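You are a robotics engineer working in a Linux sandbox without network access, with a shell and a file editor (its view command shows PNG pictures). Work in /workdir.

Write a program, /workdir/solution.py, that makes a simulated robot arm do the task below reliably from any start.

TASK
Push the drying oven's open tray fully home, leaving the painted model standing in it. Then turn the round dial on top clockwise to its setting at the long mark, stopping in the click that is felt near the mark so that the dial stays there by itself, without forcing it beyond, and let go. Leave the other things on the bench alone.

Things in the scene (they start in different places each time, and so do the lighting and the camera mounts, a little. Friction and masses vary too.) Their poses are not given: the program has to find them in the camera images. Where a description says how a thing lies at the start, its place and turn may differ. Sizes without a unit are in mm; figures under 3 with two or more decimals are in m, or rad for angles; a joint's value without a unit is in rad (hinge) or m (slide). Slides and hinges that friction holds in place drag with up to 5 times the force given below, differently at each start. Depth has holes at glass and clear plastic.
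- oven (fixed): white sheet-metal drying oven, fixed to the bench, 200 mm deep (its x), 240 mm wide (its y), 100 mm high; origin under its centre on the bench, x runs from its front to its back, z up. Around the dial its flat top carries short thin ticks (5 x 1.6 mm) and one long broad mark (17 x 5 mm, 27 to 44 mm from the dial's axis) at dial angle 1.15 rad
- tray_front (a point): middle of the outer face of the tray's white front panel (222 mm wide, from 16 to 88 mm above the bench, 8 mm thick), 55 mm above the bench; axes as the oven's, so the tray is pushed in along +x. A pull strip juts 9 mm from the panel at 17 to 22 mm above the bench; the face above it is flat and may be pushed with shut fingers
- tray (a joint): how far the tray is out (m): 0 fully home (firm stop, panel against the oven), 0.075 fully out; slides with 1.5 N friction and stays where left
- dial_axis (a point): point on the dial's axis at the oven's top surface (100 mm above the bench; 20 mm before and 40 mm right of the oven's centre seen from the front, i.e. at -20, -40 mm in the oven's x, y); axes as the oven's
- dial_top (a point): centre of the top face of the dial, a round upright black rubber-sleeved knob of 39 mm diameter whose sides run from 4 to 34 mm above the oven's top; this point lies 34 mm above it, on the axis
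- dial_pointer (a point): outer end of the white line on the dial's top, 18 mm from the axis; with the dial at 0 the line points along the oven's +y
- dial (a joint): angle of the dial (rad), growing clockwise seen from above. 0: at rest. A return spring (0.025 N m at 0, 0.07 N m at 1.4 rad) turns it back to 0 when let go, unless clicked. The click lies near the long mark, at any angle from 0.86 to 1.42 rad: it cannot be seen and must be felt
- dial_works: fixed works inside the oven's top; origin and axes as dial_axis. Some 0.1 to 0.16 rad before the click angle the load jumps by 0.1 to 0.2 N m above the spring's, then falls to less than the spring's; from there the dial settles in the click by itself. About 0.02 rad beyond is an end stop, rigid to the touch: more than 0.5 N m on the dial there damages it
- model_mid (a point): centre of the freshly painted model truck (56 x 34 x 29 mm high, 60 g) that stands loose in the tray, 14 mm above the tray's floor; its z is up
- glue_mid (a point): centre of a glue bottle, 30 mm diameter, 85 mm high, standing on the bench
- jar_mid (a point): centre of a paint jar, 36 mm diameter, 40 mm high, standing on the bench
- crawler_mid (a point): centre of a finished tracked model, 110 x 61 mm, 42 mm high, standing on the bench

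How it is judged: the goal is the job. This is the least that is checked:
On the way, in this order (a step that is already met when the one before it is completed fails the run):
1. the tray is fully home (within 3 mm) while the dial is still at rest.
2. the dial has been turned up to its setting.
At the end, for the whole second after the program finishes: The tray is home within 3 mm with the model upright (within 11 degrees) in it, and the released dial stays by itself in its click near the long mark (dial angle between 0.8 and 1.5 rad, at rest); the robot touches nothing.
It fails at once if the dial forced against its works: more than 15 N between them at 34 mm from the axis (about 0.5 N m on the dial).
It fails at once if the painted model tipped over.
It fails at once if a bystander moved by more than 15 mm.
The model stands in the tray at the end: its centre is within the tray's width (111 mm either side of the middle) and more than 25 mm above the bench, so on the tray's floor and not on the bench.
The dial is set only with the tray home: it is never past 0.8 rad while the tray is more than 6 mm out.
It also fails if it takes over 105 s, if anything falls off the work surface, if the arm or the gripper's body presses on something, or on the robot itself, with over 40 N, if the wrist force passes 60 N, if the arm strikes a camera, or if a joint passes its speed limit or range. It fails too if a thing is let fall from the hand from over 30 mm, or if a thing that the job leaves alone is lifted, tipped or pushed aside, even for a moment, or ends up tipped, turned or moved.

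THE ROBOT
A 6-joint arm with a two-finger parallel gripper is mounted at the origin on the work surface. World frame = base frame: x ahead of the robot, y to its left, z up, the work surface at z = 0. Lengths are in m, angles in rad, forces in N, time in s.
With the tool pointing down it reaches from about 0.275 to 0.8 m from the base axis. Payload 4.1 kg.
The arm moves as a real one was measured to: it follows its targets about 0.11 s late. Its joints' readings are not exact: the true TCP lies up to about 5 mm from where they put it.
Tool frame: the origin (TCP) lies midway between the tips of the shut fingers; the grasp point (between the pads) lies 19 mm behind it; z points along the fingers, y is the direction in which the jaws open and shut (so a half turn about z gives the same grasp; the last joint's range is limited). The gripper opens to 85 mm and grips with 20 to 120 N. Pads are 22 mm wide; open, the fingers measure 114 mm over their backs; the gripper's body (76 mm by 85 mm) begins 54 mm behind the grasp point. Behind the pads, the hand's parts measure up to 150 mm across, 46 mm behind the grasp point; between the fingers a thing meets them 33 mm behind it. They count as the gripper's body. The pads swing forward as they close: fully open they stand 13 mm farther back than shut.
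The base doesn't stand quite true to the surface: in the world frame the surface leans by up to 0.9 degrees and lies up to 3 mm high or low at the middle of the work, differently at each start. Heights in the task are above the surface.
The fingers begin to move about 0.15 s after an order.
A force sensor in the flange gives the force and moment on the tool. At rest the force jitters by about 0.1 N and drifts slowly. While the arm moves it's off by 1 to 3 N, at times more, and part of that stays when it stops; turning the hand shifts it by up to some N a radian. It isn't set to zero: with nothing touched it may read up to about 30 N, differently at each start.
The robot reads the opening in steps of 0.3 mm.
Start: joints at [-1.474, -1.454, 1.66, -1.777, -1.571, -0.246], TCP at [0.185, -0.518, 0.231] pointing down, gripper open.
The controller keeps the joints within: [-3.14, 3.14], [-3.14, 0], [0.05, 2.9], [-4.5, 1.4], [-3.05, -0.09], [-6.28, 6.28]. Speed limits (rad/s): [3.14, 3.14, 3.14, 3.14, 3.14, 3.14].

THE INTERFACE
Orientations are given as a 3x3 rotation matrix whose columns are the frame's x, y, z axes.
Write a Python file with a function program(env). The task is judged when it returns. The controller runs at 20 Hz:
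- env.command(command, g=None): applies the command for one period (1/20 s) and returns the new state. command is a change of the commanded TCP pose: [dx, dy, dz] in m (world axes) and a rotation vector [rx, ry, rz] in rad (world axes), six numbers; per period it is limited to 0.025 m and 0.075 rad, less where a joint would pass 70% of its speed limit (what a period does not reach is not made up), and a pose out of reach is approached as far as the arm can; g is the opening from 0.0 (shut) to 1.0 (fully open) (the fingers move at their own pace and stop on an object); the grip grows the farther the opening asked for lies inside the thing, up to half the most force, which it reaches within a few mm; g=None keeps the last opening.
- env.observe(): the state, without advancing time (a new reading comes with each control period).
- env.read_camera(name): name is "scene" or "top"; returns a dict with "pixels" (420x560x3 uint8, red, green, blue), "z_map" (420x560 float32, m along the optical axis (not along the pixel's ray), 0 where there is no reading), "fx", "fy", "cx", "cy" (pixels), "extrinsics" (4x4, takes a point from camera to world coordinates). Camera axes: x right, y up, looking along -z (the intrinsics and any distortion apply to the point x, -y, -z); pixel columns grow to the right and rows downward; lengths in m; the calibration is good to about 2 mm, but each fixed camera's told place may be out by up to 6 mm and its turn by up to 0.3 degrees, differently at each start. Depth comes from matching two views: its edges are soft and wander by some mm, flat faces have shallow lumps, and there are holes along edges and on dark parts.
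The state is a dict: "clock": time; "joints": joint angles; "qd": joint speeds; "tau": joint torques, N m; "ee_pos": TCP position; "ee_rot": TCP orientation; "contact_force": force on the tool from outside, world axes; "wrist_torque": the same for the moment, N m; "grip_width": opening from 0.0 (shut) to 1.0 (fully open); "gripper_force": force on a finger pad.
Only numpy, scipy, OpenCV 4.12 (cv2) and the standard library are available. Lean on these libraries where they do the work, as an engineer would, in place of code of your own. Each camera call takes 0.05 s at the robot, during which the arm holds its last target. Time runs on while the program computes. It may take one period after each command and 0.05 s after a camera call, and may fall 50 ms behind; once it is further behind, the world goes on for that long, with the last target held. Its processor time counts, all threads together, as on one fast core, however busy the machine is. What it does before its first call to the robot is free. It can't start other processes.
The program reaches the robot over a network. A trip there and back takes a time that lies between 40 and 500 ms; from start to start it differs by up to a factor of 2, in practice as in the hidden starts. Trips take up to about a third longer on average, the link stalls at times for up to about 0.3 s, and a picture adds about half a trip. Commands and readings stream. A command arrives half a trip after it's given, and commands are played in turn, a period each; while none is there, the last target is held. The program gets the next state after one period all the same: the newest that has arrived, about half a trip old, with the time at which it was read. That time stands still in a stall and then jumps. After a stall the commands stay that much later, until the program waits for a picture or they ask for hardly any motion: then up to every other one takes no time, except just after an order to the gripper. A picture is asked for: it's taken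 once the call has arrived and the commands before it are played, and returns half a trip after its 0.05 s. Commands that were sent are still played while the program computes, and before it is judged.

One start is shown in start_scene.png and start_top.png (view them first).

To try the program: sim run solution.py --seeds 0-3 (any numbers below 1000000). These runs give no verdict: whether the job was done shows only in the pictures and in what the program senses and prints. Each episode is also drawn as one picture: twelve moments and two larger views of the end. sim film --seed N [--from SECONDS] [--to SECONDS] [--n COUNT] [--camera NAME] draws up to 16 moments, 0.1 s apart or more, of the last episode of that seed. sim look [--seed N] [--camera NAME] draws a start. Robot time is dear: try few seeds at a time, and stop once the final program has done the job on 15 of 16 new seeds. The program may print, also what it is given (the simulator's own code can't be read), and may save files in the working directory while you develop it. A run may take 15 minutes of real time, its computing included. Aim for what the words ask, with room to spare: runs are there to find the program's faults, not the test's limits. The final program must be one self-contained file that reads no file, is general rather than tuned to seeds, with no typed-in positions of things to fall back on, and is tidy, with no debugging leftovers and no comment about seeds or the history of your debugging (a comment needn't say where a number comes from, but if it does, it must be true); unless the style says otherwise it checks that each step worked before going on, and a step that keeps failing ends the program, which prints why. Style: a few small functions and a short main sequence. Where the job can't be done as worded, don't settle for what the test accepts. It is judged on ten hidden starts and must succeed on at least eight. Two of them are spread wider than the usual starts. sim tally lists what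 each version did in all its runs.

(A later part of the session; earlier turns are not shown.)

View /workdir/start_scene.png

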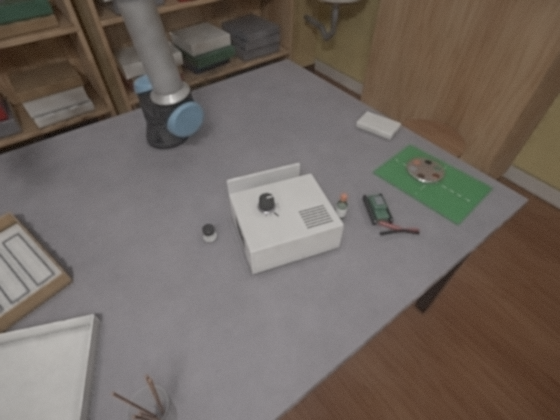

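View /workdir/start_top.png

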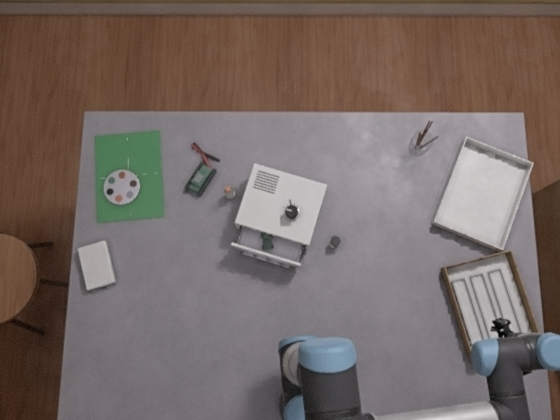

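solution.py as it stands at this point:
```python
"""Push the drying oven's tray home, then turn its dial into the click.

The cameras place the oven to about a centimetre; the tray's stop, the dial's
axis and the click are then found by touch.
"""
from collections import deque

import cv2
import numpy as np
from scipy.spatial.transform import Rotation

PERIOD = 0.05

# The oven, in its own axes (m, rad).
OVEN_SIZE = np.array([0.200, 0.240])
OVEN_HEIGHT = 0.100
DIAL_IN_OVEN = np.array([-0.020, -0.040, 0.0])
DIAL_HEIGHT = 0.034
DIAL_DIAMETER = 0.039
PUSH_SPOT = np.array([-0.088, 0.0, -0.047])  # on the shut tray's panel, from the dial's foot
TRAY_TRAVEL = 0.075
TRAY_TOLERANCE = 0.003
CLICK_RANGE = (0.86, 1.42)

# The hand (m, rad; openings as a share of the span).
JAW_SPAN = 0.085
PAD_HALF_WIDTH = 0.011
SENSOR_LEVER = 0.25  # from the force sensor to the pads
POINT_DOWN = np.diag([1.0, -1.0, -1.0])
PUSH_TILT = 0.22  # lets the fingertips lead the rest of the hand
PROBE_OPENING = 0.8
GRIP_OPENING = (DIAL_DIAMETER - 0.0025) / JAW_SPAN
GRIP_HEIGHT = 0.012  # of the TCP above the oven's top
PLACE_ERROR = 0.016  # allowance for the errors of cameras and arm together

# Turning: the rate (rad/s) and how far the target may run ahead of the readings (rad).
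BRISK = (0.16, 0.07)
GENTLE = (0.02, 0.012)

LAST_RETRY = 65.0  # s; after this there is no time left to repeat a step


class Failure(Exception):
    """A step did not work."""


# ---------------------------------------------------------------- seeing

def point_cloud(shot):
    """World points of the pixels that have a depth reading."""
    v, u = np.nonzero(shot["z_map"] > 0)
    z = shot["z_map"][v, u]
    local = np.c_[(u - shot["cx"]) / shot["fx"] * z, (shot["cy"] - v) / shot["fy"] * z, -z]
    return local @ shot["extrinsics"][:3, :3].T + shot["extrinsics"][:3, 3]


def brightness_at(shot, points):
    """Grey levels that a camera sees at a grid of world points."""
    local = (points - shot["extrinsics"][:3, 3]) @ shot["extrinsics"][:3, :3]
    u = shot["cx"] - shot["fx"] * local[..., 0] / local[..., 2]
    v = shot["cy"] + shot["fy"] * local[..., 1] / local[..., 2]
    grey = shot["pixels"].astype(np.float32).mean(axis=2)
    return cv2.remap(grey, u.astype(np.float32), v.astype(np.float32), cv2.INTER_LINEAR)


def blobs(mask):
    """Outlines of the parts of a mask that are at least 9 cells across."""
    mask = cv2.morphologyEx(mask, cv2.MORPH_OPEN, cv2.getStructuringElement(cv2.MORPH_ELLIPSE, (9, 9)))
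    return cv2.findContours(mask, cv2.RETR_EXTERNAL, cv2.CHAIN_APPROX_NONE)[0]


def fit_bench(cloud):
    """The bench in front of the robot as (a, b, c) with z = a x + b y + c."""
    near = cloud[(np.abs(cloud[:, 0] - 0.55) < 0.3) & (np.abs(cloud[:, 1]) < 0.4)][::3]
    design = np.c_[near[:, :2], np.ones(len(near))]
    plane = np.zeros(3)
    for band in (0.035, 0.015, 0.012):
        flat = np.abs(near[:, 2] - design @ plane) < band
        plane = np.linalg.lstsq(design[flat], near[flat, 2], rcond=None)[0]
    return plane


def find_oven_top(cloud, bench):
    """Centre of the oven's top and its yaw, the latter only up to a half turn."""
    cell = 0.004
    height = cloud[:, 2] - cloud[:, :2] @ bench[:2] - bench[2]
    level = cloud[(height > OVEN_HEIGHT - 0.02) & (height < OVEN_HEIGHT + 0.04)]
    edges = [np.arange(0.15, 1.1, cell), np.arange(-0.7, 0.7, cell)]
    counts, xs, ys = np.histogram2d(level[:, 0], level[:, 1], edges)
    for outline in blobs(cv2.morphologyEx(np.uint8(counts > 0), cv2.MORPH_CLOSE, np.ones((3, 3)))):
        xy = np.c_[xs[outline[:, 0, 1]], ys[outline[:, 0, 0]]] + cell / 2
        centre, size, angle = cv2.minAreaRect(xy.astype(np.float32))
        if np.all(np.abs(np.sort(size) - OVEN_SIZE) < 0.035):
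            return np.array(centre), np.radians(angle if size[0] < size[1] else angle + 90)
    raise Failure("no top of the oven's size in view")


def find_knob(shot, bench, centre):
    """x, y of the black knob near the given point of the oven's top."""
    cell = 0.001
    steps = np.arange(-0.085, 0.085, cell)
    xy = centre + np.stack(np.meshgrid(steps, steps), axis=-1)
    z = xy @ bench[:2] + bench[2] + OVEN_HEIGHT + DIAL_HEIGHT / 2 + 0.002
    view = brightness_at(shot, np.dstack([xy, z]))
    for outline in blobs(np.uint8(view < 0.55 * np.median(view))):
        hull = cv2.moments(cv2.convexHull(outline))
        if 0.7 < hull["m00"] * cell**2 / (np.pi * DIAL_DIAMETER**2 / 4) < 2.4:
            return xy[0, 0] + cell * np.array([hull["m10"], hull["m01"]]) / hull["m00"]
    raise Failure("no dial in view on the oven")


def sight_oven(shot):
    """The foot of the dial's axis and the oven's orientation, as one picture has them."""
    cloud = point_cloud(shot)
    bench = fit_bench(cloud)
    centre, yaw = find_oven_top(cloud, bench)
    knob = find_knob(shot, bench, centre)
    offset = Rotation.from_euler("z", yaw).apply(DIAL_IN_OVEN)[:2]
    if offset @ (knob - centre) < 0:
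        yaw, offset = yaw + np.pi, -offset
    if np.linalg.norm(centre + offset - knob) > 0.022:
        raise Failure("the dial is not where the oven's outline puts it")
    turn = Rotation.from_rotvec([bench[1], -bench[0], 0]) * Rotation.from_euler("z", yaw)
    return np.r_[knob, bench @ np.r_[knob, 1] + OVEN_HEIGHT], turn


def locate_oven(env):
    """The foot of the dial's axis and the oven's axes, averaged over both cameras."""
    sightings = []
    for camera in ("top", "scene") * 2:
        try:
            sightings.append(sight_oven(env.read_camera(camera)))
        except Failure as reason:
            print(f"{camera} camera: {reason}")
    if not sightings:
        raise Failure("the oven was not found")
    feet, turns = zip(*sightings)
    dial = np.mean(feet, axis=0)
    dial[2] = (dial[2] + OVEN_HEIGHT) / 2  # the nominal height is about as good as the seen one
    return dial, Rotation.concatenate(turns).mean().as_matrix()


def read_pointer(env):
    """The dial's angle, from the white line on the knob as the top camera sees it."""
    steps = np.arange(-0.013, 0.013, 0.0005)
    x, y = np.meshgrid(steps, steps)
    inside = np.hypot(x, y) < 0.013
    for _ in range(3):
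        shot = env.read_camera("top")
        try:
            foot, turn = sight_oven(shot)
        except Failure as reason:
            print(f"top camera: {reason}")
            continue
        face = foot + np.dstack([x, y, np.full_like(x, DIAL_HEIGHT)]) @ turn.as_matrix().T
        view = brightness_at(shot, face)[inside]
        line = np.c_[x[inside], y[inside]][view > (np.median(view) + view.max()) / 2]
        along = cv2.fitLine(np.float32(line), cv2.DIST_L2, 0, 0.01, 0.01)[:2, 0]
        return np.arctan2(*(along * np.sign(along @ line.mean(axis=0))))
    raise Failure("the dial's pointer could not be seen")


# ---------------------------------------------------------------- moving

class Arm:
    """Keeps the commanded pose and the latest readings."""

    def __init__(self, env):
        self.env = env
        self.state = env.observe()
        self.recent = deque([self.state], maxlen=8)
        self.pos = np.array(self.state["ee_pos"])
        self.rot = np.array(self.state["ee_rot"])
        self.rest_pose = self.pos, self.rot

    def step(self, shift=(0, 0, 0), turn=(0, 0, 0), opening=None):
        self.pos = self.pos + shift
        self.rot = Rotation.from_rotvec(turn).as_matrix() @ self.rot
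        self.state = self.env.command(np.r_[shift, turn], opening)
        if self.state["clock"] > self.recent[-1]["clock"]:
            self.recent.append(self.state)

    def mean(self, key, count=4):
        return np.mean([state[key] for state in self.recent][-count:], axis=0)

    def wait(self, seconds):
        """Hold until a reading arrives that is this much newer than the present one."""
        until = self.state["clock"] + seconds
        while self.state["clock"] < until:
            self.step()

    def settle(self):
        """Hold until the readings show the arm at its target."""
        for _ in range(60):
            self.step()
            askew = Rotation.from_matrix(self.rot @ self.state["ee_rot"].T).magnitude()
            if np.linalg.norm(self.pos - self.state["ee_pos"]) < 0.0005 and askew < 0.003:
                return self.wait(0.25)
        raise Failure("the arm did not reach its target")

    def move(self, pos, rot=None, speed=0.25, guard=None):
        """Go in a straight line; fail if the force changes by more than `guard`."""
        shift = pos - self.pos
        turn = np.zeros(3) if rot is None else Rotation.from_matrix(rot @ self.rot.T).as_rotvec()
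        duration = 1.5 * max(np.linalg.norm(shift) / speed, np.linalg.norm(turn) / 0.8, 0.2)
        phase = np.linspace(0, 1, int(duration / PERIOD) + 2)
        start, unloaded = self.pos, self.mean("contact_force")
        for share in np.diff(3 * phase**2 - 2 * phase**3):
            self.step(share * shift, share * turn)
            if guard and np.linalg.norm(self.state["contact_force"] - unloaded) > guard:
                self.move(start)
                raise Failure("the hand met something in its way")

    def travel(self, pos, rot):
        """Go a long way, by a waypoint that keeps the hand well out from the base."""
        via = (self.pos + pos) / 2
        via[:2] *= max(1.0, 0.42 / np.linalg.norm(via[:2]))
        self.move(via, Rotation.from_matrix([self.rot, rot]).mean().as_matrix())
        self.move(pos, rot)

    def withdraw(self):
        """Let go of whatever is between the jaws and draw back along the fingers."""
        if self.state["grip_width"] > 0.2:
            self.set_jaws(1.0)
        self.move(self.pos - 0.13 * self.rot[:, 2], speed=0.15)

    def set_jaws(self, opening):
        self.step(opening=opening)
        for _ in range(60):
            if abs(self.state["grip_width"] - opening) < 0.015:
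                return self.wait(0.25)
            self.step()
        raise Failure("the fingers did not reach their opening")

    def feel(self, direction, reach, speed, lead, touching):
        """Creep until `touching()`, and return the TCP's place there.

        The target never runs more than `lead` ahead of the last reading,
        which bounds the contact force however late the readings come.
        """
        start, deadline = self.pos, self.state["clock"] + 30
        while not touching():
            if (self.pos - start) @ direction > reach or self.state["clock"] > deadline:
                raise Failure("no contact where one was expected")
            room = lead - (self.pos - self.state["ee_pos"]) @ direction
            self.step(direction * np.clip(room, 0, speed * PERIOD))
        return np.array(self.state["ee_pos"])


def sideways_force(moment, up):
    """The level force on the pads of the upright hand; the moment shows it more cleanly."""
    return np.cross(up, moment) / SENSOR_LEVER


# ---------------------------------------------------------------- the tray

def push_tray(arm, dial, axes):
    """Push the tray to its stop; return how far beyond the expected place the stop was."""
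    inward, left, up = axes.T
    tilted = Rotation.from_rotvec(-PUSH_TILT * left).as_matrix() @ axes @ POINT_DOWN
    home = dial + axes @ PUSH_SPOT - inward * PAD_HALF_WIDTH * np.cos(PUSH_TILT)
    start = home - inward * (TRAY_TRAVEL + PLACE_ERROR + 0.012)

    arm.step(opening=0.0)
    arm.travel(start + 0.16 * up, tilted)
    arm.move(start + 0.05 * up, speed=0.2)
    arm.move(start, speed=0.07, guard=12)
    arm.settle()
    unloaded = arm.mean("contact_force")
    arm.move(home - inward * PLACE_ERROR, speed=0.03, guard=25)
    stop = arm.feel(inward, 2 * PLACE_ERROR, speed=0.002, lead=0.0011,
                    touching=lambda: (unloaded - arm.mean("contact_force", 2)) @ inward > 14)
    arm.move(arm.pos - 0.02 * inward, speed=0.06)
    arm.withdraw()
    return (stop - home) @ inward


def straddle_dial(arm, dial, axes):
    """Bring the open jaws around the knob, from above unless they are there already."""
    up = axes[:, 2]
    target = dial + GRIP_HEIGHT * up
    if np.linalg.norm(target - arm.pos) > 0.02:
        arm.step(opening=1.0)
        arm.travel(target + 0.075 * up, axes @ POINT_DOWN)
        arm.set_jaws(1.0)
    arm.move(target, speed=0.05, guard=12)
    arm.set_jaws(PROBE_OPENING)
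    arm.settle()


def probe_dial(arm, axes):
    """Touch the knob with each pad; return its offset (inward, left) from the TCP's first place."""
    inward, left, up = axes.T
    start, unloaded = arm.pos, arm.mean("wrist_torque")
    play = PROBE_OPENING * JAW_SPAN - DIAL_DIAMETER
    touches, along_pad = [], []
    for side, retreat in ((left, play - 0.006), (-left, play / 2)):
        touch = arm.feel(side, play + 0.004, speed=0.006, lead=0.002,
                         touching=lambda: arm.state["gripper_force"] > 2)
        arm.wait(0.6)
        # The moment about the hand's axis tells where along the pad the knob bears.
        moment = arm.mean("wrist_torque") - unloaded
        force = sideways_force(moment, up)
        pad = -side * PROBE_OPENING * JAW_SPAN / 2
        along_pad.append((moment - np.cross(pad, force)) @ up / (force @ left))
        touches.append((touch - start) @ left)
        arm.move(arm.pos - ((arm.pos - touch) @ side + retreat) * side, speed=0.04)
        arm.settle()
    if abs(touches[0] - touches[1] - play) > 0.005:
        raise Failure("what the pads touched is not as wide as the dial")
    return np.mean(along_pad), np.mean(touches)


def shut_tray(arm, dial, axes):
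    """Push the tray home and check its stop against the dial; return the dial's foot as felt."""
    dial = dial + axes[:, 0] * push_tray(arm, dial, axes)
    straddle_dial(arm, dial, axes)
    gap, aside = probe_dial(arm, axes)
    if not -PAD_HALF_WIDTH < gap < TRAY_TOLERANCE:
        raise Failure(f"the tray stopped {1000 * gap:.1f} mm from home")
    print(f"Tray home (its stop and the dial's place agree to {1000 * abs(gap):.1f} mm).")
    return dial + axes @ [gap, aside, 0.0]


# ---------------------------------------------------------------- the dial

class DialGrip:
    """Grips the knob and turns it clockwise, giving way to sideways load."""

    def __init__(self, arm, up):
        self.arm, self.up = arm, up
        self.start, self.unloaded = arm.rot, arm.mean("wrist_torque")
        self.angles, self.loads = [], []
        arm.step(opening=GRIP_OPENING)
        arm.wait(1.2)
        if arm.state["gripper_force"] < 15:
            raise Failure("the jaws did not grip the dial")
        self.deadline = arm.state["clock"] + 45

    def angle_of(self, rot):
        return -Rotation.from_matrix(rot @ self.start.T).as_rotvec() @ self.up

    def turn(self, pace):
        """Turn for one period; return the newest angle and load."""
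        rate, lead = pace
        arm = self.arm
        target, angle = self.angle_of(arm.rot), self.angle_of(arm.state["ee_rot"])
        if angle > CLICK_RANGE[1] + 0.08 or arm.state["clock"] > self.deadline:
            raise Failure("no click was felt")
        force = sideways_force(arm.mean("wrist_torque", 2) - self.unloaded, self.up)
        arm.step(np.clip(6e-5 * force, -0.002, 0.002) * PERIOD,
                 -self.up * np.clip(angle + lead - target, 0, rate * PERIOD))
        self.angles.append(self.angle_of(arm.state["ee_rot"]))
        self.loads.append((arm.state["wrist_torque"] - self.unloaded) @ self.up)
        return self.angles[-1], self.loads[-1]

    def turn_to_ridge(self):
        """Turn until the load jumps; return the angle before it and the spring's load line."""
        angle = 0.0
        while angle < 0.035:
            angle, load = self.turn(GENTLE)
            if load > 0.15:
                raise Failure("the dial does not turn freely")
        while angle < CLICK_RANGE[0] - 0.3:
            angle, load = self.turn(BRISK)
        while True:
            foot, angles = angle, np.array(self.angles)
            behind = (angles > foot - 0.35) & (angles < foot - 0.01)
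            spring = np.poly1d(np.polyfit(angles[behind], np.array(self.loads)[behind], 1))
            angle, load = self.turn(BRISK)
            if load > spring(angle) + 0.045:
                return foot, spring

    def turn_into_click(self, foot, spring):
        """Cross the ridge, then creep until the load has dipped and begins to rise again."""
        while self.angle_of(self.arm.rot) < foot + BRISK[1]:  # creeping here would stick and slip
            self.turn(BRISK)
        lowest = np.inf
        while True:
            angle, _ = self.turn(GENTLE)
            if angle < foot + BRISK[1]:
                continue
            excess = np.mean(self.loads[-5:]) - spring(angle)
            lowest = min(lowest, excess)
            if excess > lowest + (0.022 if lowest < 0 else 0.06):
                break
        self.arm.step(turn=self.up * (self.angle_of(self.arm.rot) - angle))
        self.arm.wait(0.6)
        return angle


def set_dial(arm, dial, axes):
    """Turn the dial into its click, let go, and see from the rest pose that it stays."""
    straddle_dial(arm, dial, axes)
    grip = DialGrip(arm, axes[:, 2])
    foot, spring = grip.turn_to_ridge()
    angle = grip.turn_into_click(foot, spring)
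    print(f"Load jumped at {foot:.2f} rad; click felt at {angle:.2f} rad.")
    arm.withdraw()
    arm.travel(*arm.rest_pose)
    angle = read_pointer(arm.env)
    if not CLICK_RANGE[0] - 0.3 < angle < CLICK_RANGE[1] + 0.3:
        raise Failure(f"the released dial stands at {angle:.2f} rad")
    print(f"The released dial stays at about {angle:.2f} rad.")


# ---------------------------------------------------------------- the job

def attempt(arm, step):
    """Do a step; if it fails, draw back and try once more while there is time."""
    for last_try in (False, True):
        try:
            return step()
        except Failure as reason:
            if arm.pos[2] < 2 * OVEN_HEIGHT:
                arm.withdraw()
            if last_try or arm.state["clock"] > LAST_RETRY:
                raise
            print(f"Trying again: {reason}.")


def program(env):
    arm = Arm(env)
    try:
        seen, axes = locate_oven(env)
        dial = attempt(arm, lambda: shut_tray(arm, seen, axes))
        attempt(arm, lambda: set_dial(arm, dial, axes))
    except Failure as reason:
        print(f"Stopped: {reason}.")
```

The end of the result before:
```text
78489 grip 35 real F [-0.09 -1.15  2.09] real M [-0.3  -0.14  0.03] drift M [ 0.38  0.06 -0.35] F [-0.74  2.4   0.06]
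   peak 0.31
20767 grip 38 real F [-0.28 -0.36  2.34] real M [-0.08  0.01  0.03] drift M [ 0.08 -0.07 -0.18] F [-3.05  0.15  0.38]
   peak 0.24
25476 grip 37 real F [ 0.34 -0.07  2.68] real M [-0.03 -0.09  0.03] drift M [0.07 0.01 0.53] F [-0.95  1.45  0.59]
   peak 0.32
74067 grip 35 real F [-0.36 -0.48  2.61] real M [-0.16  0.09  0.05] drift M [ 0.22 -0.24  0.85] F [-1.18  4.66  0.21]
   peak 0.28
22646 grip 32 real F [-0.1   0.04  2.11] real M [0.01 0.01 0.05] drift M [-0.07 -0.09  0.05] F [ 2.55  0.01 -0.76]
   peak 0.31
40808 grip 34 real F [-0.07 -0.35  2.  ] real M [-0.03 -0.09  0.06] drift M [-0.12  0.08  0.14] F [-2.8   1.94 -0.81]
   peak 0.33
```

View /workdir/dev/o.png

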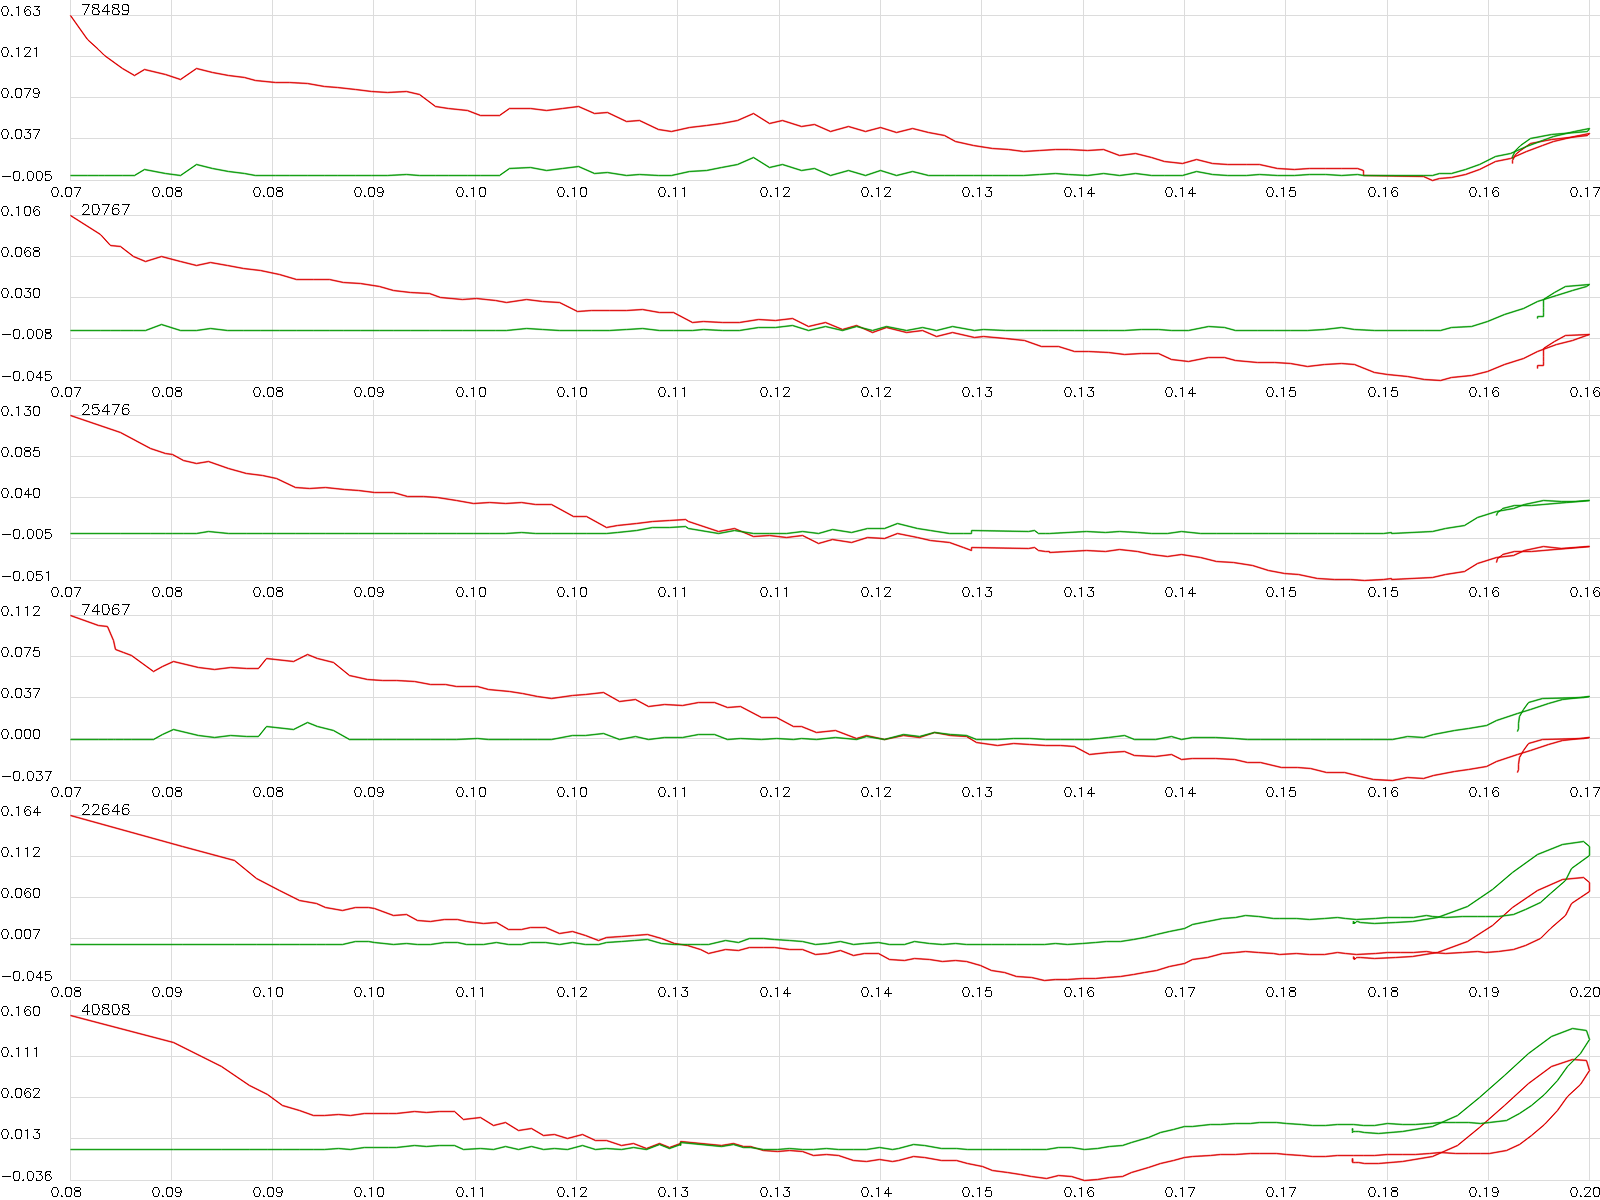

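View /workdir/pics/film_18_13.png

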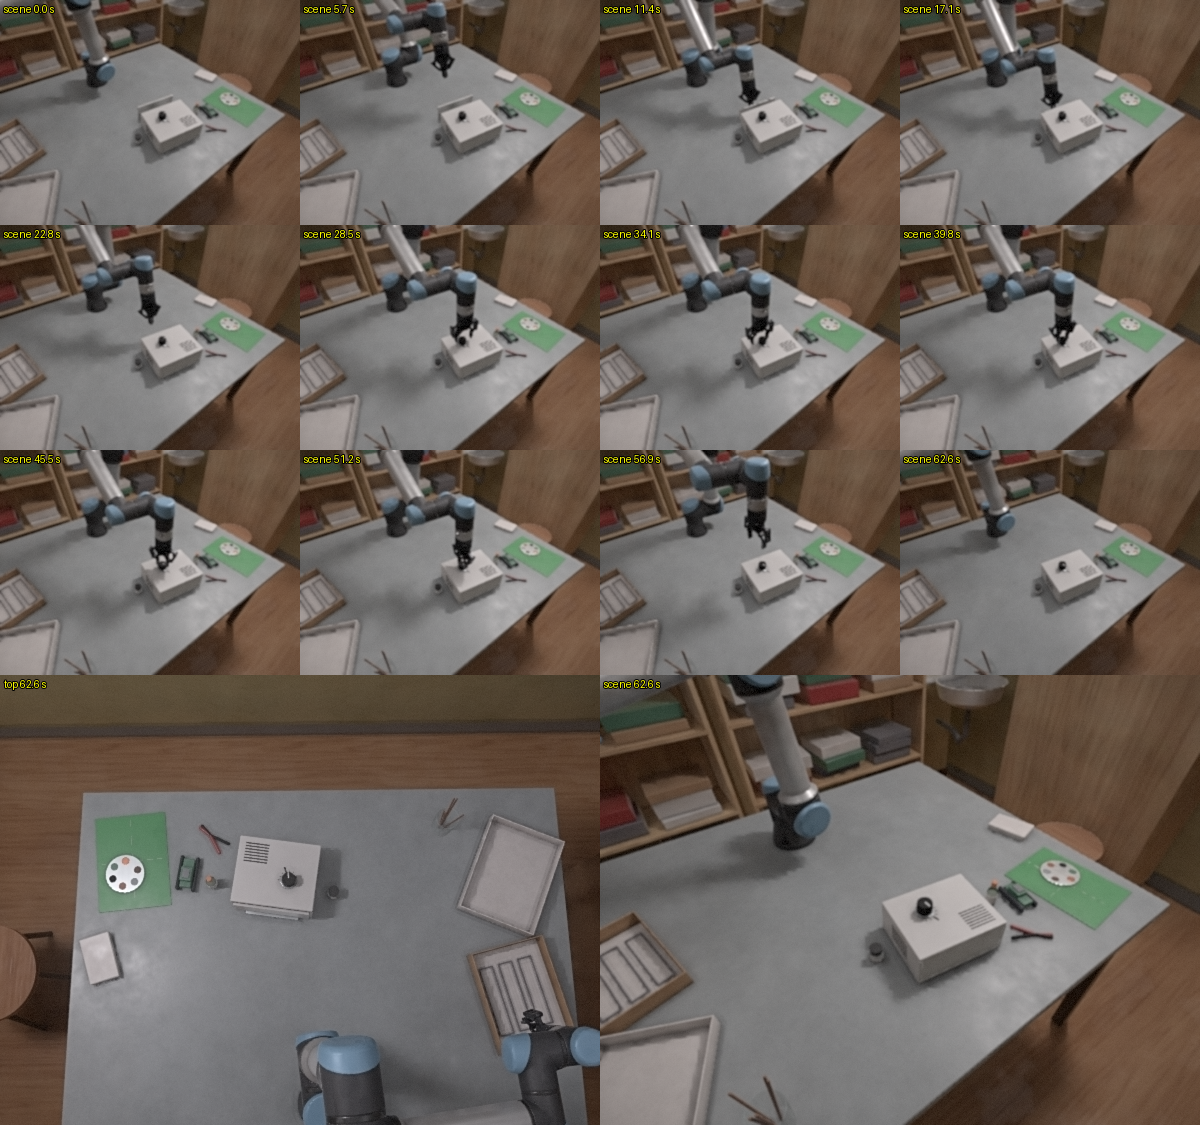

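```bash
cd /workdir; python3 - <<'E'
s=open('solution.py').read()
s=s.replace('''        while angle < 0.035:
''','''        while angle < 0.05:  # a dial already in its click would meet the end stop here
''')
s=s.replace('''        while True:
            foot, angles''','''        while True:  # the sensor's zero shifts as the hand turns, so the line is fitted afresh
            foot, angles''')
s=s.replace('''            if excess > lowest + (0.022 if lowest < 0 else 0.06):
                break
        self.arm.step(turn=self.up * (self.angle_of(self.arm.rot) - angle))
''','''            # After the dip a small rise is the click; without one, a larger rise is the end stop.
            if excess > lowest + (0.022 if lowest < 0 else 0.06):
                break
        self.arm.step(turn=self.up * (self.angle_of(self.arm.rot) - angle))  # take back the lead
''')
s=s.replace("Turn the dial into its click, let go,","Turn the dial into its click, let go,")
open('solution.py','w').write(s)
E
sed -n '150,420p' solution.py; sim run solution.py --seeds 100-107
```

```text
        try:
            foot, turn = sight_oven(shot)
        except Failure as reason:
            print(f"top camera: {reason}")
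            continue
        face = foot + np.dstack([x, y, np.full_like(x, DIAL_HEIGHT)]) @ turn.as_matrix().T
        view = brightness_at(shot, face)[inside]
        line = np.c_[x[inside], y[inside]][view > (np.median(view) + view.max()) / 2]
        along = cv2.fitLine(np.float32(line), cv2.DIST_L2, 0, 0.01, 0.01)[:2, 0]
        return np.arctan2(*(along * np.sign(along @ line.mean(axis=0))))
    raise Failure("the dial's pointer could not be seen")


# ---------------------------------------------------------------- moving

class Arm:
    """Keeps the commanded pose and the latest readings."""

    def __init__(self, env):
        self.env = env
        self.state = env.observe()
        self.recent = deque([self.state], maxlen=8)
        self.pos = np.array(self.state["ee_pos"])
        self.rot = np.array(self.state["ee_rot"])
        self.rest_pose = self.pos, self.rot

    def step(self, shift=(0, 0, 0), turn=(0, 0, 0), opening=None):
        self.pos = self.pos + shift
        self.rot = Rotation.from_rotvec(turn).as_matrix() @ self.rot
        self.state = self.env.command(np.r_[shift, turn], opening)
        if self.state["clock"] > self.recent[-1]["clock"]:
            self.recent.append(self.state)

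    def mean(self, key, count=4):
        return np.mean([state[key] for state in self.recent][-count:], axis=0)

    def wait(self, seconds):
        """Hold until a reading arrives that is this much newer than the present one."""
        until = self.state["clock"] + seconds
        while self.state["clock"] < until:
            self.step()

    def settle(self):
        """Hold until the readings show the arm at its target."""
        for _ in range(60):
            self.step()
            askew = Rotation.from_matrix(self.rot @ self.state["ee_rot"].T).magnitude()
            if np.linalg.norm(self.pos - self.state["ee_pos"]) < 0.0005 and askew < 0.003:
                return self.wait(0.25)
        raise Failure("the arm did not reach its target")

    def move(self, pos, rot=None, speed=0.25, guard=None):
        """Go in a straight line; fail if the force changes by more than `guard`."""
        shift = pos - self.pos
        turn = np.zeros(3) if rot is None else Rotation.from_matrix(rot @ self.rot.T).as_rotvec()
        duration = 1.5 * max(np.linalg.norm(shift) / speed, np.linalg.norm(turn) / 0.8, 0.2)
        phase = np.linspace(0, 1, int(duration / PERIOD) + 2)
        start, unloaded = self.pos, self.mean("contact_force")
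        for share in np.diff(3 * phase**2 - 2 * phase**3):
            self.step(share * shift, share * turn)
            if guard and np.linalg.norm(self.state["contact_force"] - unloaded) > guard:
                self.move(start)
                raise Failure("the hand met something in its way")

    def travel(self, pos, rot):
        """Go a long way, by a waypoint that keeps the hand well out from the base."""
        via = (self.pos + pos) / 2
        via[:2] *= max(1.0, 0.42 / np.linalg.norm(via[:2]))
        self.move(via, Rotation.from_matrix([self.rot, rot]).mean().as_matrix())
        self.move(pos, rot)

    def withdraw(self):
        """Let go of whatever is between the jaws and draw back along the fingers."""
        if self.state["grip_width"] > 0.2:
            self.set_jaws(1.0)
        self.move(self.pos - 0.13 * self.rot[:, 2], speed=0.15)

    def set_jaws(self, opening):
        self.step(opening=opening)
        for _ in range(60):
            if abs(self.state["grip_width"] - opening) < 0.015:
                return self.wait(0.25)
            self.step()
        raise Failure("the fingers did not reach their opening")

    def feel(self, direction, reach, speed, lead, touching):
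        """Creep until `touching()`, and return the TCP's place there.

        The target never runs more than `lead` ahead of the last reading,
        which bounds the contact force however late the readings come.
        """
        start, deadline = self.pos, self.state["clock"] + 30
        while not touching():
            if (self.pos - start) @ direction > reach or self.state["clock"] > deadline:
                raise Failure("no contact where one was expected")
            room = lead - (self.pos - self.state["ee_pos"]) @ direction
            self.step(direction * np.clip(room, 0, speed * PERIOD))
        return np.array(self.state["ee_pos"])


def sideways_force(moment, up):
    """The level force on the pads of the upright hand; the moment shows it more cleanly."""
    return np.cross(up, moment) / SENSOR_LEVER


# ---------------------------------------------------------------- the tray

def push_tray(arm, dial, axes):
    """Push the tray to its stop; return how far beyond the expected place the stop was."""
    inward, left, up = axes.T
    tilted = Rotation.from_rotvec(-PUSH_TILT * left).as_matrix() @ axes @ POINT_DOWN
    home = dial + axes @ PUSH_SPOT - inward * PAD_HALF_WIDTH * np.cos(PUSH_TILT)
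    start = home - inward * (TRAY_TRAVEL + PLACE_ERROR + 0.012)

    arm.step(opening=0.0)
    arm.travel(start + 0.16 * up, tilted)
    arm.move(start + 0.05 * up, speed=0.2)
    arm.move(start, speed=0.07, guard=12)
    arm.settle()
    unloaded = arm.mean("contact_force")
    arm.move(home - inward * PLACE_ERROR, speed=0.03, guard=25)
    stop = arm.feel(inward, 2 * PLACE_ERROR, speed=0.002, lead=0.0011,
                    touching=lambda: (unloaded - arm.mean("contact_force", 2)) @ inward > 14)
    arm.move(arm.pos - 0.02 * inward, speed=0.06)
    arm.withdraw()
    return (stop - home) @ inward


def straddle_dial(arm, dial, axes):
    """Bring the open jaws around the knob, from above unless they are there already."""
    up = axes[:, 2]
    target = dial + GRIP_HEIGHT * up
    if np.linalg.norm(target - arm.pos) > 0.02:
        arm.step(opening=1.0)
        arm.travel(target + 0.075 * up, axes @ POINT_DOWN)
        arm.set_jaws(1.0)
    arm.move(target, speed=0.05, guard=12)
    arm.set_jaws(PROBE_OPENING)
    arm.settle()


def probe_dial(arm, axes):
    """Touch the knob with each pad; return its offset (inward, left) from the TCP's first place."""
    inward, left, up = axes.T
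    start, unloaded = arm.pos, arm.mean("wrist_torque")
    play = PROBE_OPENING * JAW_SPAN - DIAL_DIAMETER
    touches, along_pad = [], []
    for side, retreat in ((left, play - 0.006), (-left, play / 2)):
        touch = arm.feel(side, play + 0.004, speed=0.006, lead=0.002,
                         touching=lambda: arm.state["gripper_force"] > 2)
        arm.wait(0.6)
        # The moment about the hand's axis tells where along the pad the knob bears.
        moment = arm.mean("wrist_torque") - unloaded
        force = sideways_force(moment, up)
        pad = -side * PROBE_OPENING * JAW_SPAN / 2
        along_pad.append((moment - np.cross(pad, force)) @ up / (force @ left))
        touches.append((touch - start) @ left)
        arm.move(arm.pos - ((arm.pos - touch) @ side + retreat) * side, speed=0.04)
        arm.settle()
    if abs(touches[0] - touches[1] - play) > 0.005:
        raise Failure("what the pads touched is not as wide as the dial")
    return np.mean(along_pad), np.mean(touches)


def shut_tray(arm, dial, axes):
    """Push the tray home and check its stop against the dial; return the dial's foot as felt."""
    dial = dial + axes[:, 0] * push_tray(arm, dial, axes)
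    straddle_dial(arm, dial, axes)
    gap, aside = probe_dial(arm, axes)
    if not -PAD_HALF_WIDTH < gap < TRAY_TOLERANCE:
        raise Failure(f"the tray stopped {1000 * gap:.1f} mm from home")
    print(f"Tray home (its stop and the dial's place agree to {1000 * abs(gap):.1f} mm).")
    return dial + axes @ [gap, aside, 0.0]


# ---------------------------------------------------------------- the dial

class DialGrip:
    """Grips the knob and turns it clockwise, giving way to sideways load."""

    def __init__(self, arm, up):
        self.arm, self.up = arm, up
        self.start, self.unloaded = arm.rot, arm.mean("wrist_torque")
        self.angles, self.loads = [], []
        arm.step(opening=GRIP_OPENING)
        arm.wait(1.2)
        if arm.state["gripper_force"] < 15:
            raise Failure("the jaws did not grip the dial")
        self.deadline = arm.state["clock"] + 45

    def angle_of(self, rot):
        return -Rotation.from_matrix(rot @ self.start.T).as_rotvec() @ self.up

    def turn(self, pace):
        """Turn for one period; return the newest angle and load."""
        rate, lead = pace
        arm = self.arm
        target, angle = self.angle_of(arm.rot), self.angle_of(arm.state["ee_rot"])
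        if angle > CLICK_RANGE[1] + 0.08 or arm.state["clock"] > self.deadline:
            raise Failure("no click was felt")
        force = sideways_force(arm.mean("wrist_torque", 2) - self.unloaded, self.up)
        arm.step(np.clip(6e-5 * force, -0.002, 0.002) * PERIOD,
                 -self.up * np.clip(angle + lead - target, 0, rate * PERIOD))
        self.angles.append(self.angle_of(arm.state["ee_rot"]))
        self.loads.append((arm.state["wrist_torque"] - self.unloaded) @ self.up)
        return self.angles[-1], self.loads[-1]

    def turn_to_ridge(self):
        """Turn until the load jumps; return the angle before it and the spring's load line."""
        angle = 0.0
        while angle < 0.05:  # a dial already in its click would meet the end stop here
            angle, load = self.turn(GENTLE)
            if load > 0.15:
                raise Failure("the dial does not turn freely")
        while angle < CLICK_RANGE[0] - 0.3:
            angle, load = self.turn(BRISK)
        while True:  # the sensor's zero shifts as the hand turns, so the line is fitted afresh
            foot, angles = angle, np.array(self.angles)
            behind = (angles > foot - 0.35) & (angles < foot - 0.01)
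            spring = np.poly1d(np.polyfit(angles[behind], np.array(self.loads)[behind], 1))
            angle, load = self.turn(BRISK)
            if load > spring(angle) + 0.045:
                return foot, spring

    def turn_into_click(self, foot, spring):
        """Cross the ridge, then creep until the load has dipped and begins to rise again."""
        while self.angle_of(self.arm.rot) < foot + BRISK[1]:  # creeping here would stick and slip
            self.turn(BRISK)
        lowest = np.inf
        while True:
            angle, _ = self.turn(GENTLE)
            if angle < foot + BRISK[1]:
                continue
            excess = np.mean(self.loads[-5:]) - spring(angle)
            lowest = min(lowest, excess)
            # After the dip a small rise is the click; without one, a larger rise is the end stop.
            if excess > lowest + (0.022 if lowest < 0 else 0.06):
                break
        self.arm.step(turn=self.up * (self.angle_of(self.arm.rot) - angle))  # take back the lead
        self.arm.wait(0.6)
        return angle


def set_dial(arm, dial, axes):
    """Turn the dial into its click, let go, and see from the rest pose that it stays."""
    straddle_dial(arm, dial, axes)
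    grip = DialGrip(arm, axes[:, 2])
    foot, spring = grip.turn_to_ridge()
    angle = grip.turn_into_click(foot, spring)
    print(f"Load jumped at {foot:.2f} rad; click felt at {angle:.2f} rad.")
    arm.withdraw()
    arm.travel(*arm.rest_pose)
    angle = read_pointer(arm.env)
    if not CLICK_RANGE[0] - 0.3 < angle < CLICK_RANGE[1] + 0.3:
        raise Failure(f"the released dial stands at {angle:.2f} rad")
    print(f"The released dial stays at about {angle:.2f} rad.")


# ---------------------------------------------------------------- the job

def attempt(arm, step):
    """Do a step; if it fails, draw back and try once more while there is time."""
    for last_try in (False, True):
        try:
            return step()
        except Failure as reason:
            if arm.pos[2] < 2 * OVEN_HEIGHT:
                arm.withdraw()
            if last_try or arm.state["clock"] > LAST_RETRY:
                raise
            print(f"Trying again: {reason}.")
seed 100: ran (59.46 s)
  peaks (forces smoothed over 0.04 s; joint_speed as a share of its limit): {'wrist_N': 24.86, 'joint_speed': 0.3}
  printed:
    Tray home (its stop and the dial's place agree to 0.5 mm).
    Load jumped at 1.04 rad; click felt at 1.20 rad.
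    The released dial stays at about 1.34 rad.
seed 101: ran (60.52 s)
  peaks (forces smoothed over 0.04 s; joint_speed as a share of its limit): {'wrist_N': 20.52, 'joint_speed': 0.32}
  printed:
    Tray home (its stop and the dial's place agree to 1.3 mm).
    Load jumped at 1.21 rad; click felt at 1.37 rad.
    The released dial stays at about 1.34 rad.
seed 102: ran (55.22 s)
  peaks (forces smoothed over 0.04 s; joint_speed as a share of its limit): {'wrist_N': 23.69, 'joint_speed': 0.31}
  printed:
    Tray home (its stop and the dial's place agree to 0.2 mm).
    Load jumped at 0.97 rad; click felt at 1.13 rad.
    The released dial stays at about 1.18 rad.
seed 103: ran (54.95 s)
  peaks (forces smoothed over 0.04 s; joint_speed as a share of its limit): {'wrist_N': 16.72, 'joint_speed': 0.33}
  printed:
    Tray home (its stop and the dial's place agree to 0.5 mm).
    Load jumped at 0.78 rad; click felt at 0.94 rad.
    The released dial stays at about 0.97 rad.
seed 104: ran (59.9 s)
  peaks (forces smoothed over 0.04 s; joint_speed as a share of its limit): {'wrist_N': 22.65, 'joint_speed': 0.34}
  printed:
    Tray home (its stop and the dial's place agree to 0.6 mm).
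    Load jumped at 1.12 rad; click felt at 1.28 rad.
    The released dial stays at about 1.28 rad.
seed 105: ran (58.13 s)
  peaks (forces smoothed over 0.04 s; joint_speed as a share of its limit): {'wrist_N': 22.4, 'joint_speed': 0.35}
  printed:
    Tray home (its stop and the dial's place agree to 1.6 mm).
    Load jumped at 0.83 rad; click felt at 0.99 rad.
    The released dial stays at about 0.84 rad.
seed 106: ran (57.53 s)
  peaks (forces smoothed over 0.04 s; joint_speed as a share of its limit): {'wrist_N': 20.26, 'joint_speed': 0.32}
  printed:
    Tray home (its stop and the dial's place agree to 0.9 mm).
    Load jumped at 0.79 rad; click felt at 0.95 rad.
    The released dial stays at about 1.02 rad.
seed 107: ran (58.88 s)
  peaks (forces smoothed over 0.04 s; joint_speed as a share of its limit): {'wrist_N': 23.78, 'joint_speed': 0.3}
  printed:
    Tray home (its stop and the dial's place agree to 1.2 mm).
    Load jumped at 0.76 rad; click felt at 0.93 rad.
    The released dial stays at about 0.95 rad.
seed 100 drawn, picture: /workdir/pics/film_26_100.png
seed 101 drawn, picture: /workdir/pics/film_26_101.png
seed 102 drawn, picture: /workdir/pics/film_26_102.png
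seed 103 drawn, picture: /workdir/pics/film_26_103.png
seed 104 drawn, picture: /workdir/pics/film_26_104.png
seed 105 drawn, picture: /workdir/pics/film_26_105.png
seed 106 drawn, picture: /workdir/pics/film_26_106.png
seed 107 drawn, picture: /workdir/pics/film_26_107.png
8 run
```

```bash
cd /workdir; sim run solution.py --seeds 108-115 | grep -v drawn; sim tally | tail -3; sim film --seed 107 --from 8 --to 16 --n 6 --camera top
```

```text
seed 108: ran (58.06 s)
  peaks (forces smoothed over 0.04 s; joint_speed as a share of its limit): {'wrist_N': 22.11, 'joint_speed': 0.31}
  printed:
    Tray home (its stop and the dial's place agree to 0.6 mm).
    Load jumped at 0.76 rad; click felt at 0.92 rad.
    The released dial stays at about 0.99 rad.
seed 109: ran (57.85 s)
  peaks (forces smoothed over 0.04 s; joint_speed as a share of its limit): {'wrist_N': 23.53, 'joint_speed': 0.3}
  printed:
    Tray home (its stop and the dial's place agree to 0.1 mm).
    Load jumped at 0.83 rad; click felt at 0.98 rad.
    The released dial stays at about 0.88 rad.
seed 110: ran (64.4 s)
  peaks (forces smoothed over 0.04 s; joint_speed as a share of its limit): {'wrist_N': 23.79, 'joint_speed': 0.31}
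  printed:
    Tray home (its stop and the dial's place agree to 0.1 mm).
    Load jumped at 1.18 rad; click felt at 1.35 rad.
    The released dial stays at about 1.15 rad.
seed 111: ran (56.86 s)
  peaks (forces smoothed over 0.04 s; joint_speed as a share of its limit): {'wrist_N': 20.89, 'joint_speed': 0.34}
  printed:
    Tray home (its stop and the dial's place agree to 0.5 mm).
    Load jumped at 0.78 rad; click felt at 0.94 rad.
    The released dial stays at about 0.92 rad.
seed 112: ran (59.78 s)
  peaks (forces smoothed over 0.04 s; joint_speed as a share of its limit): {'wrist_N': 20.88, 'joint_speed': 0.27}
  printed:
    Tray home (its stop and the dial's place agree to 1.0 mm).
    Load jumped at 0.98 rad; click felt at 1.14 rad.
    The released dial stays at about 1.13 rad.
seed 113: ran (59.98 s)
  peaks (forces smoothed over 0.04 s; joint_speed as a share of its limit): {'wrist_N': 25.05, 'joint_speed': 0.3}
  printed:
    Tray home (its stop and the dial's place agree to 0.0 mm).
    Load jumped at 1.25 rad; click felt at 1.41 rad.
    The released dial stays at about 1.35 rad.
seed 114: ran (60.98 s)
  peaks (forces smoothed over 0.04 s; joint_speed as a share of its limit): {'wrist_N': 19.96, 'joint_speed': 0.29}
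  printed:
    Tray home (its stop and the dial's place agree to 0.4 mm).
    Load jumped at 1.07 rad; click felt at 1.23 rad.
    The released dial stays at about 1.24 rad.
seed 115: ran (60.1 s)
  peaks (forces smoothed over 0.04 s; joint_speed as a share of its limit): {'wrist_N': 21.0, 'joint_speed': 0.3}
  printed:
    Tray home (its stop and the dial's place agree to 1.4 mm).
    Load jumped at 0.78 rad; click felt at 0.95 rad.
    The released dial stays at about 1.01 rad.
8 run
version 5, dev/run.py: 2 runs, on seeds 3-4; peak wrist force 22 N, highest fall 0 mm, largest shift of a thing to be left alone 0 mm
version 6, dev/run.py: 4 runs, on seeds 10-13; peak wrist force 23 N, highest fall 0 mm, largest shift of a thing to be left alone 0 mm
version 7, solution.py as it stands: 16 runs, on seeds 100-115; peak wrist force 25 N, highest fall 0 mm, largest shift of a thing to be left alone 0 mm
picture: /workdir/pics/part_0_107.png
```

View /workdir/pics/part_0_107.png

```bash
cd /workdir; python3 - <<'E'
import cv2,glob,numpy as np
ims=[cv2.imread(glob.glob('pics/film_*_%d.png'%s)[0])[675+110:675+310,170:420] for s in range(100,116)]
ims=[cv2.resize(i,None,fx=1.7,fy=1.7,interpolation=cv2.INTER_CUBIC) for i in ims]
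cv2.imwrite('dev/o.png',np.vstack([np.hstack(ims[i:i+4]) for i in range(0,16,4)]))
E
```

View /workdir/dev/o.png

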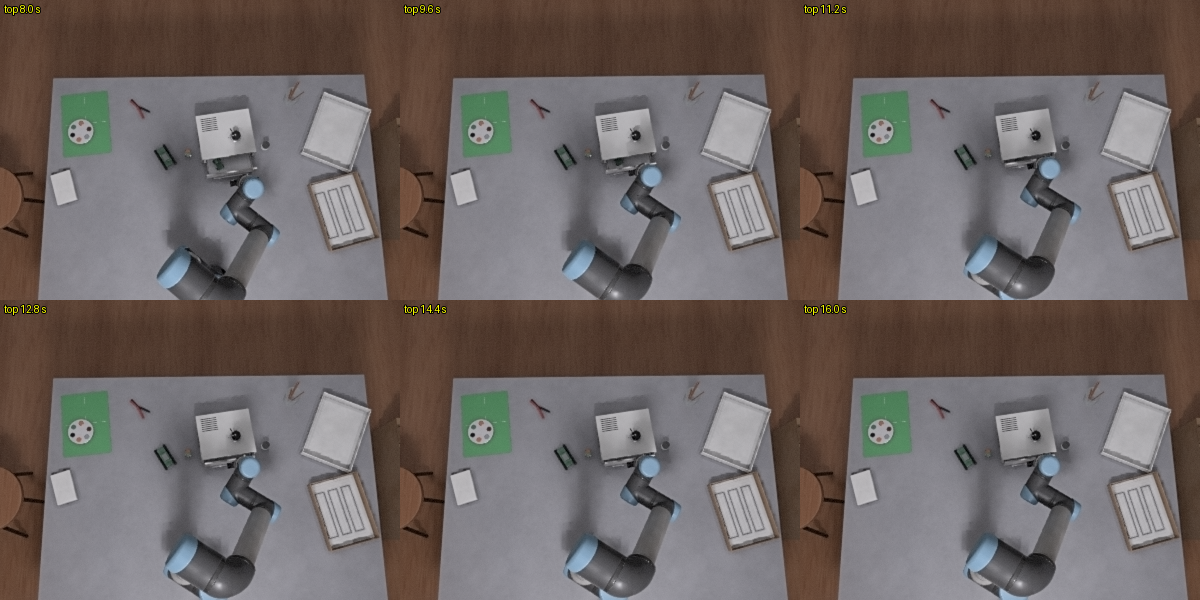

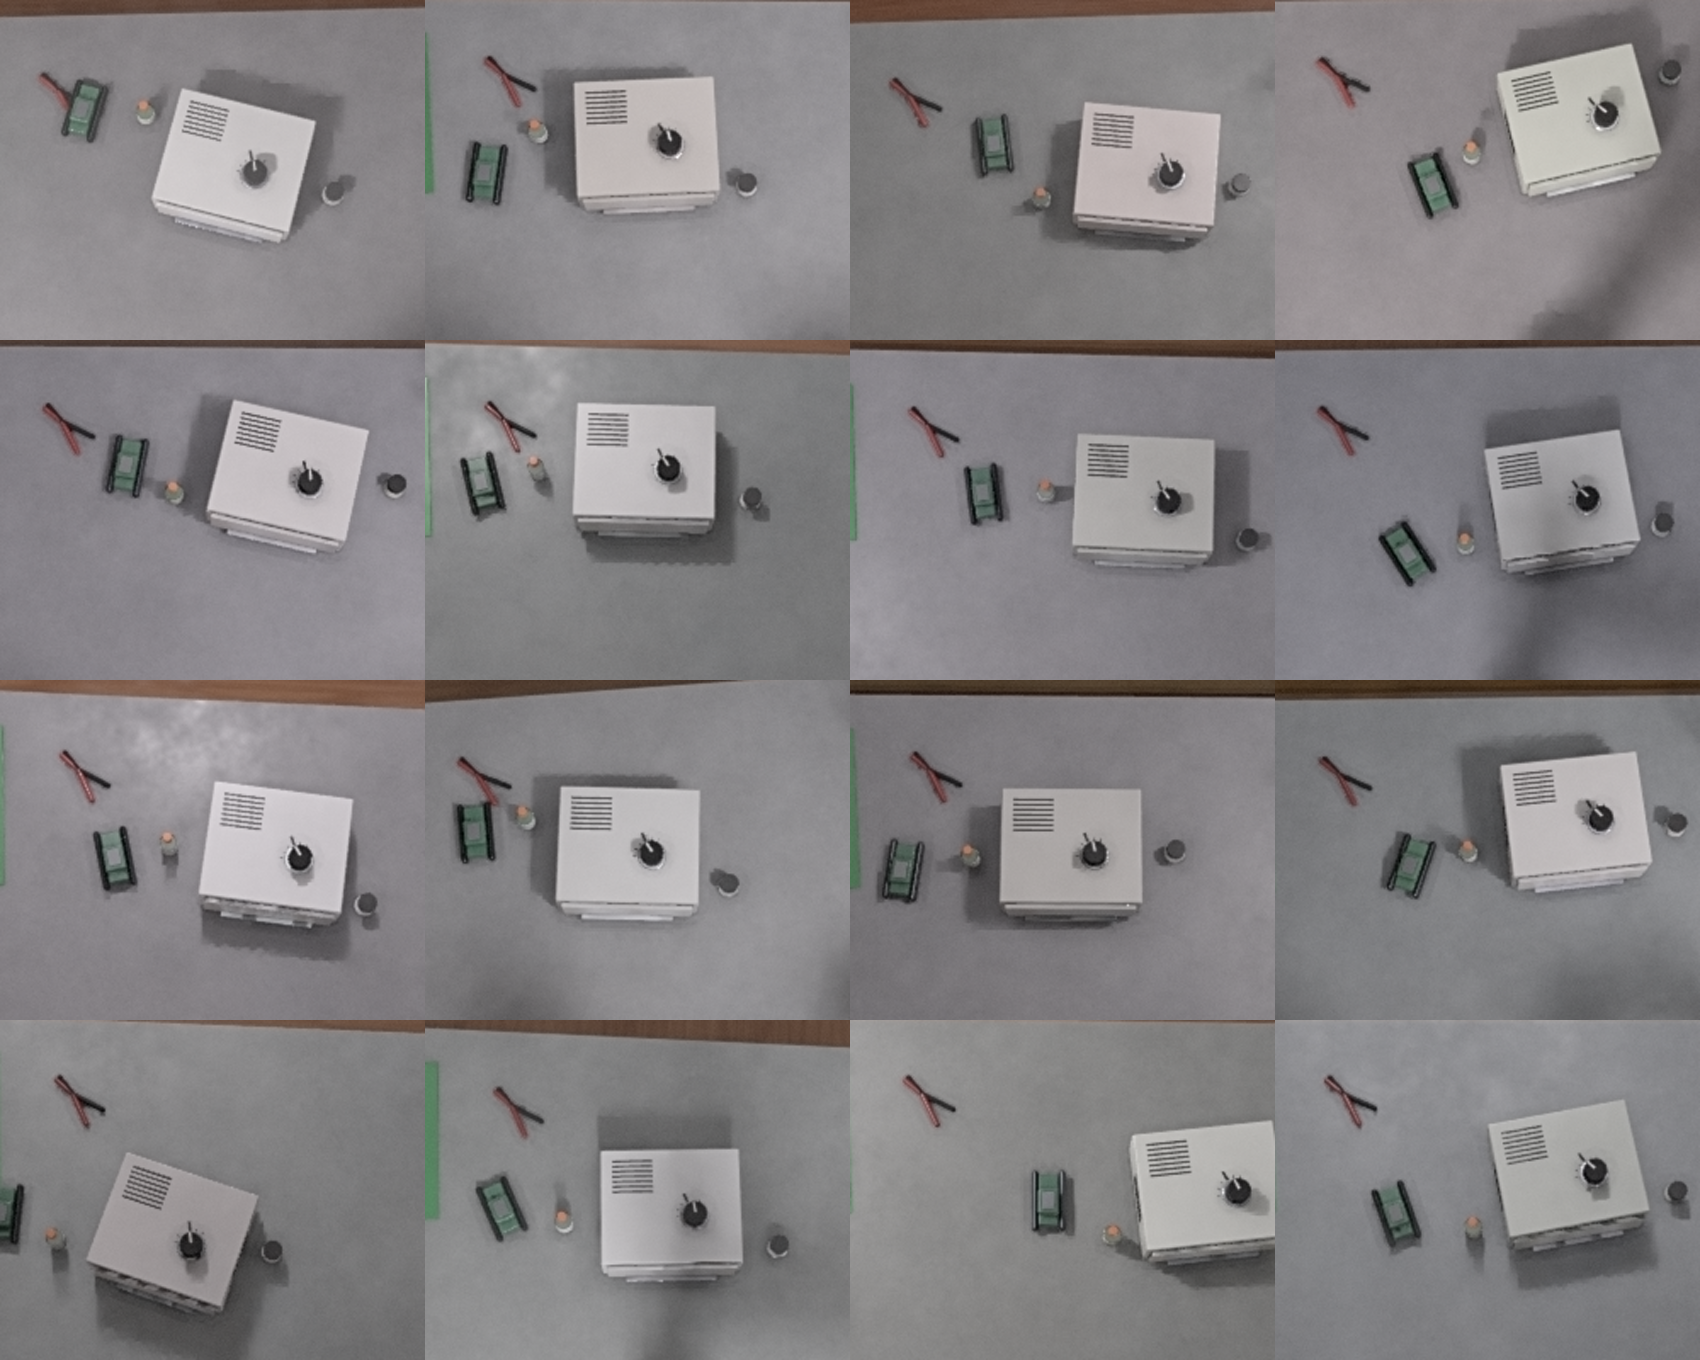

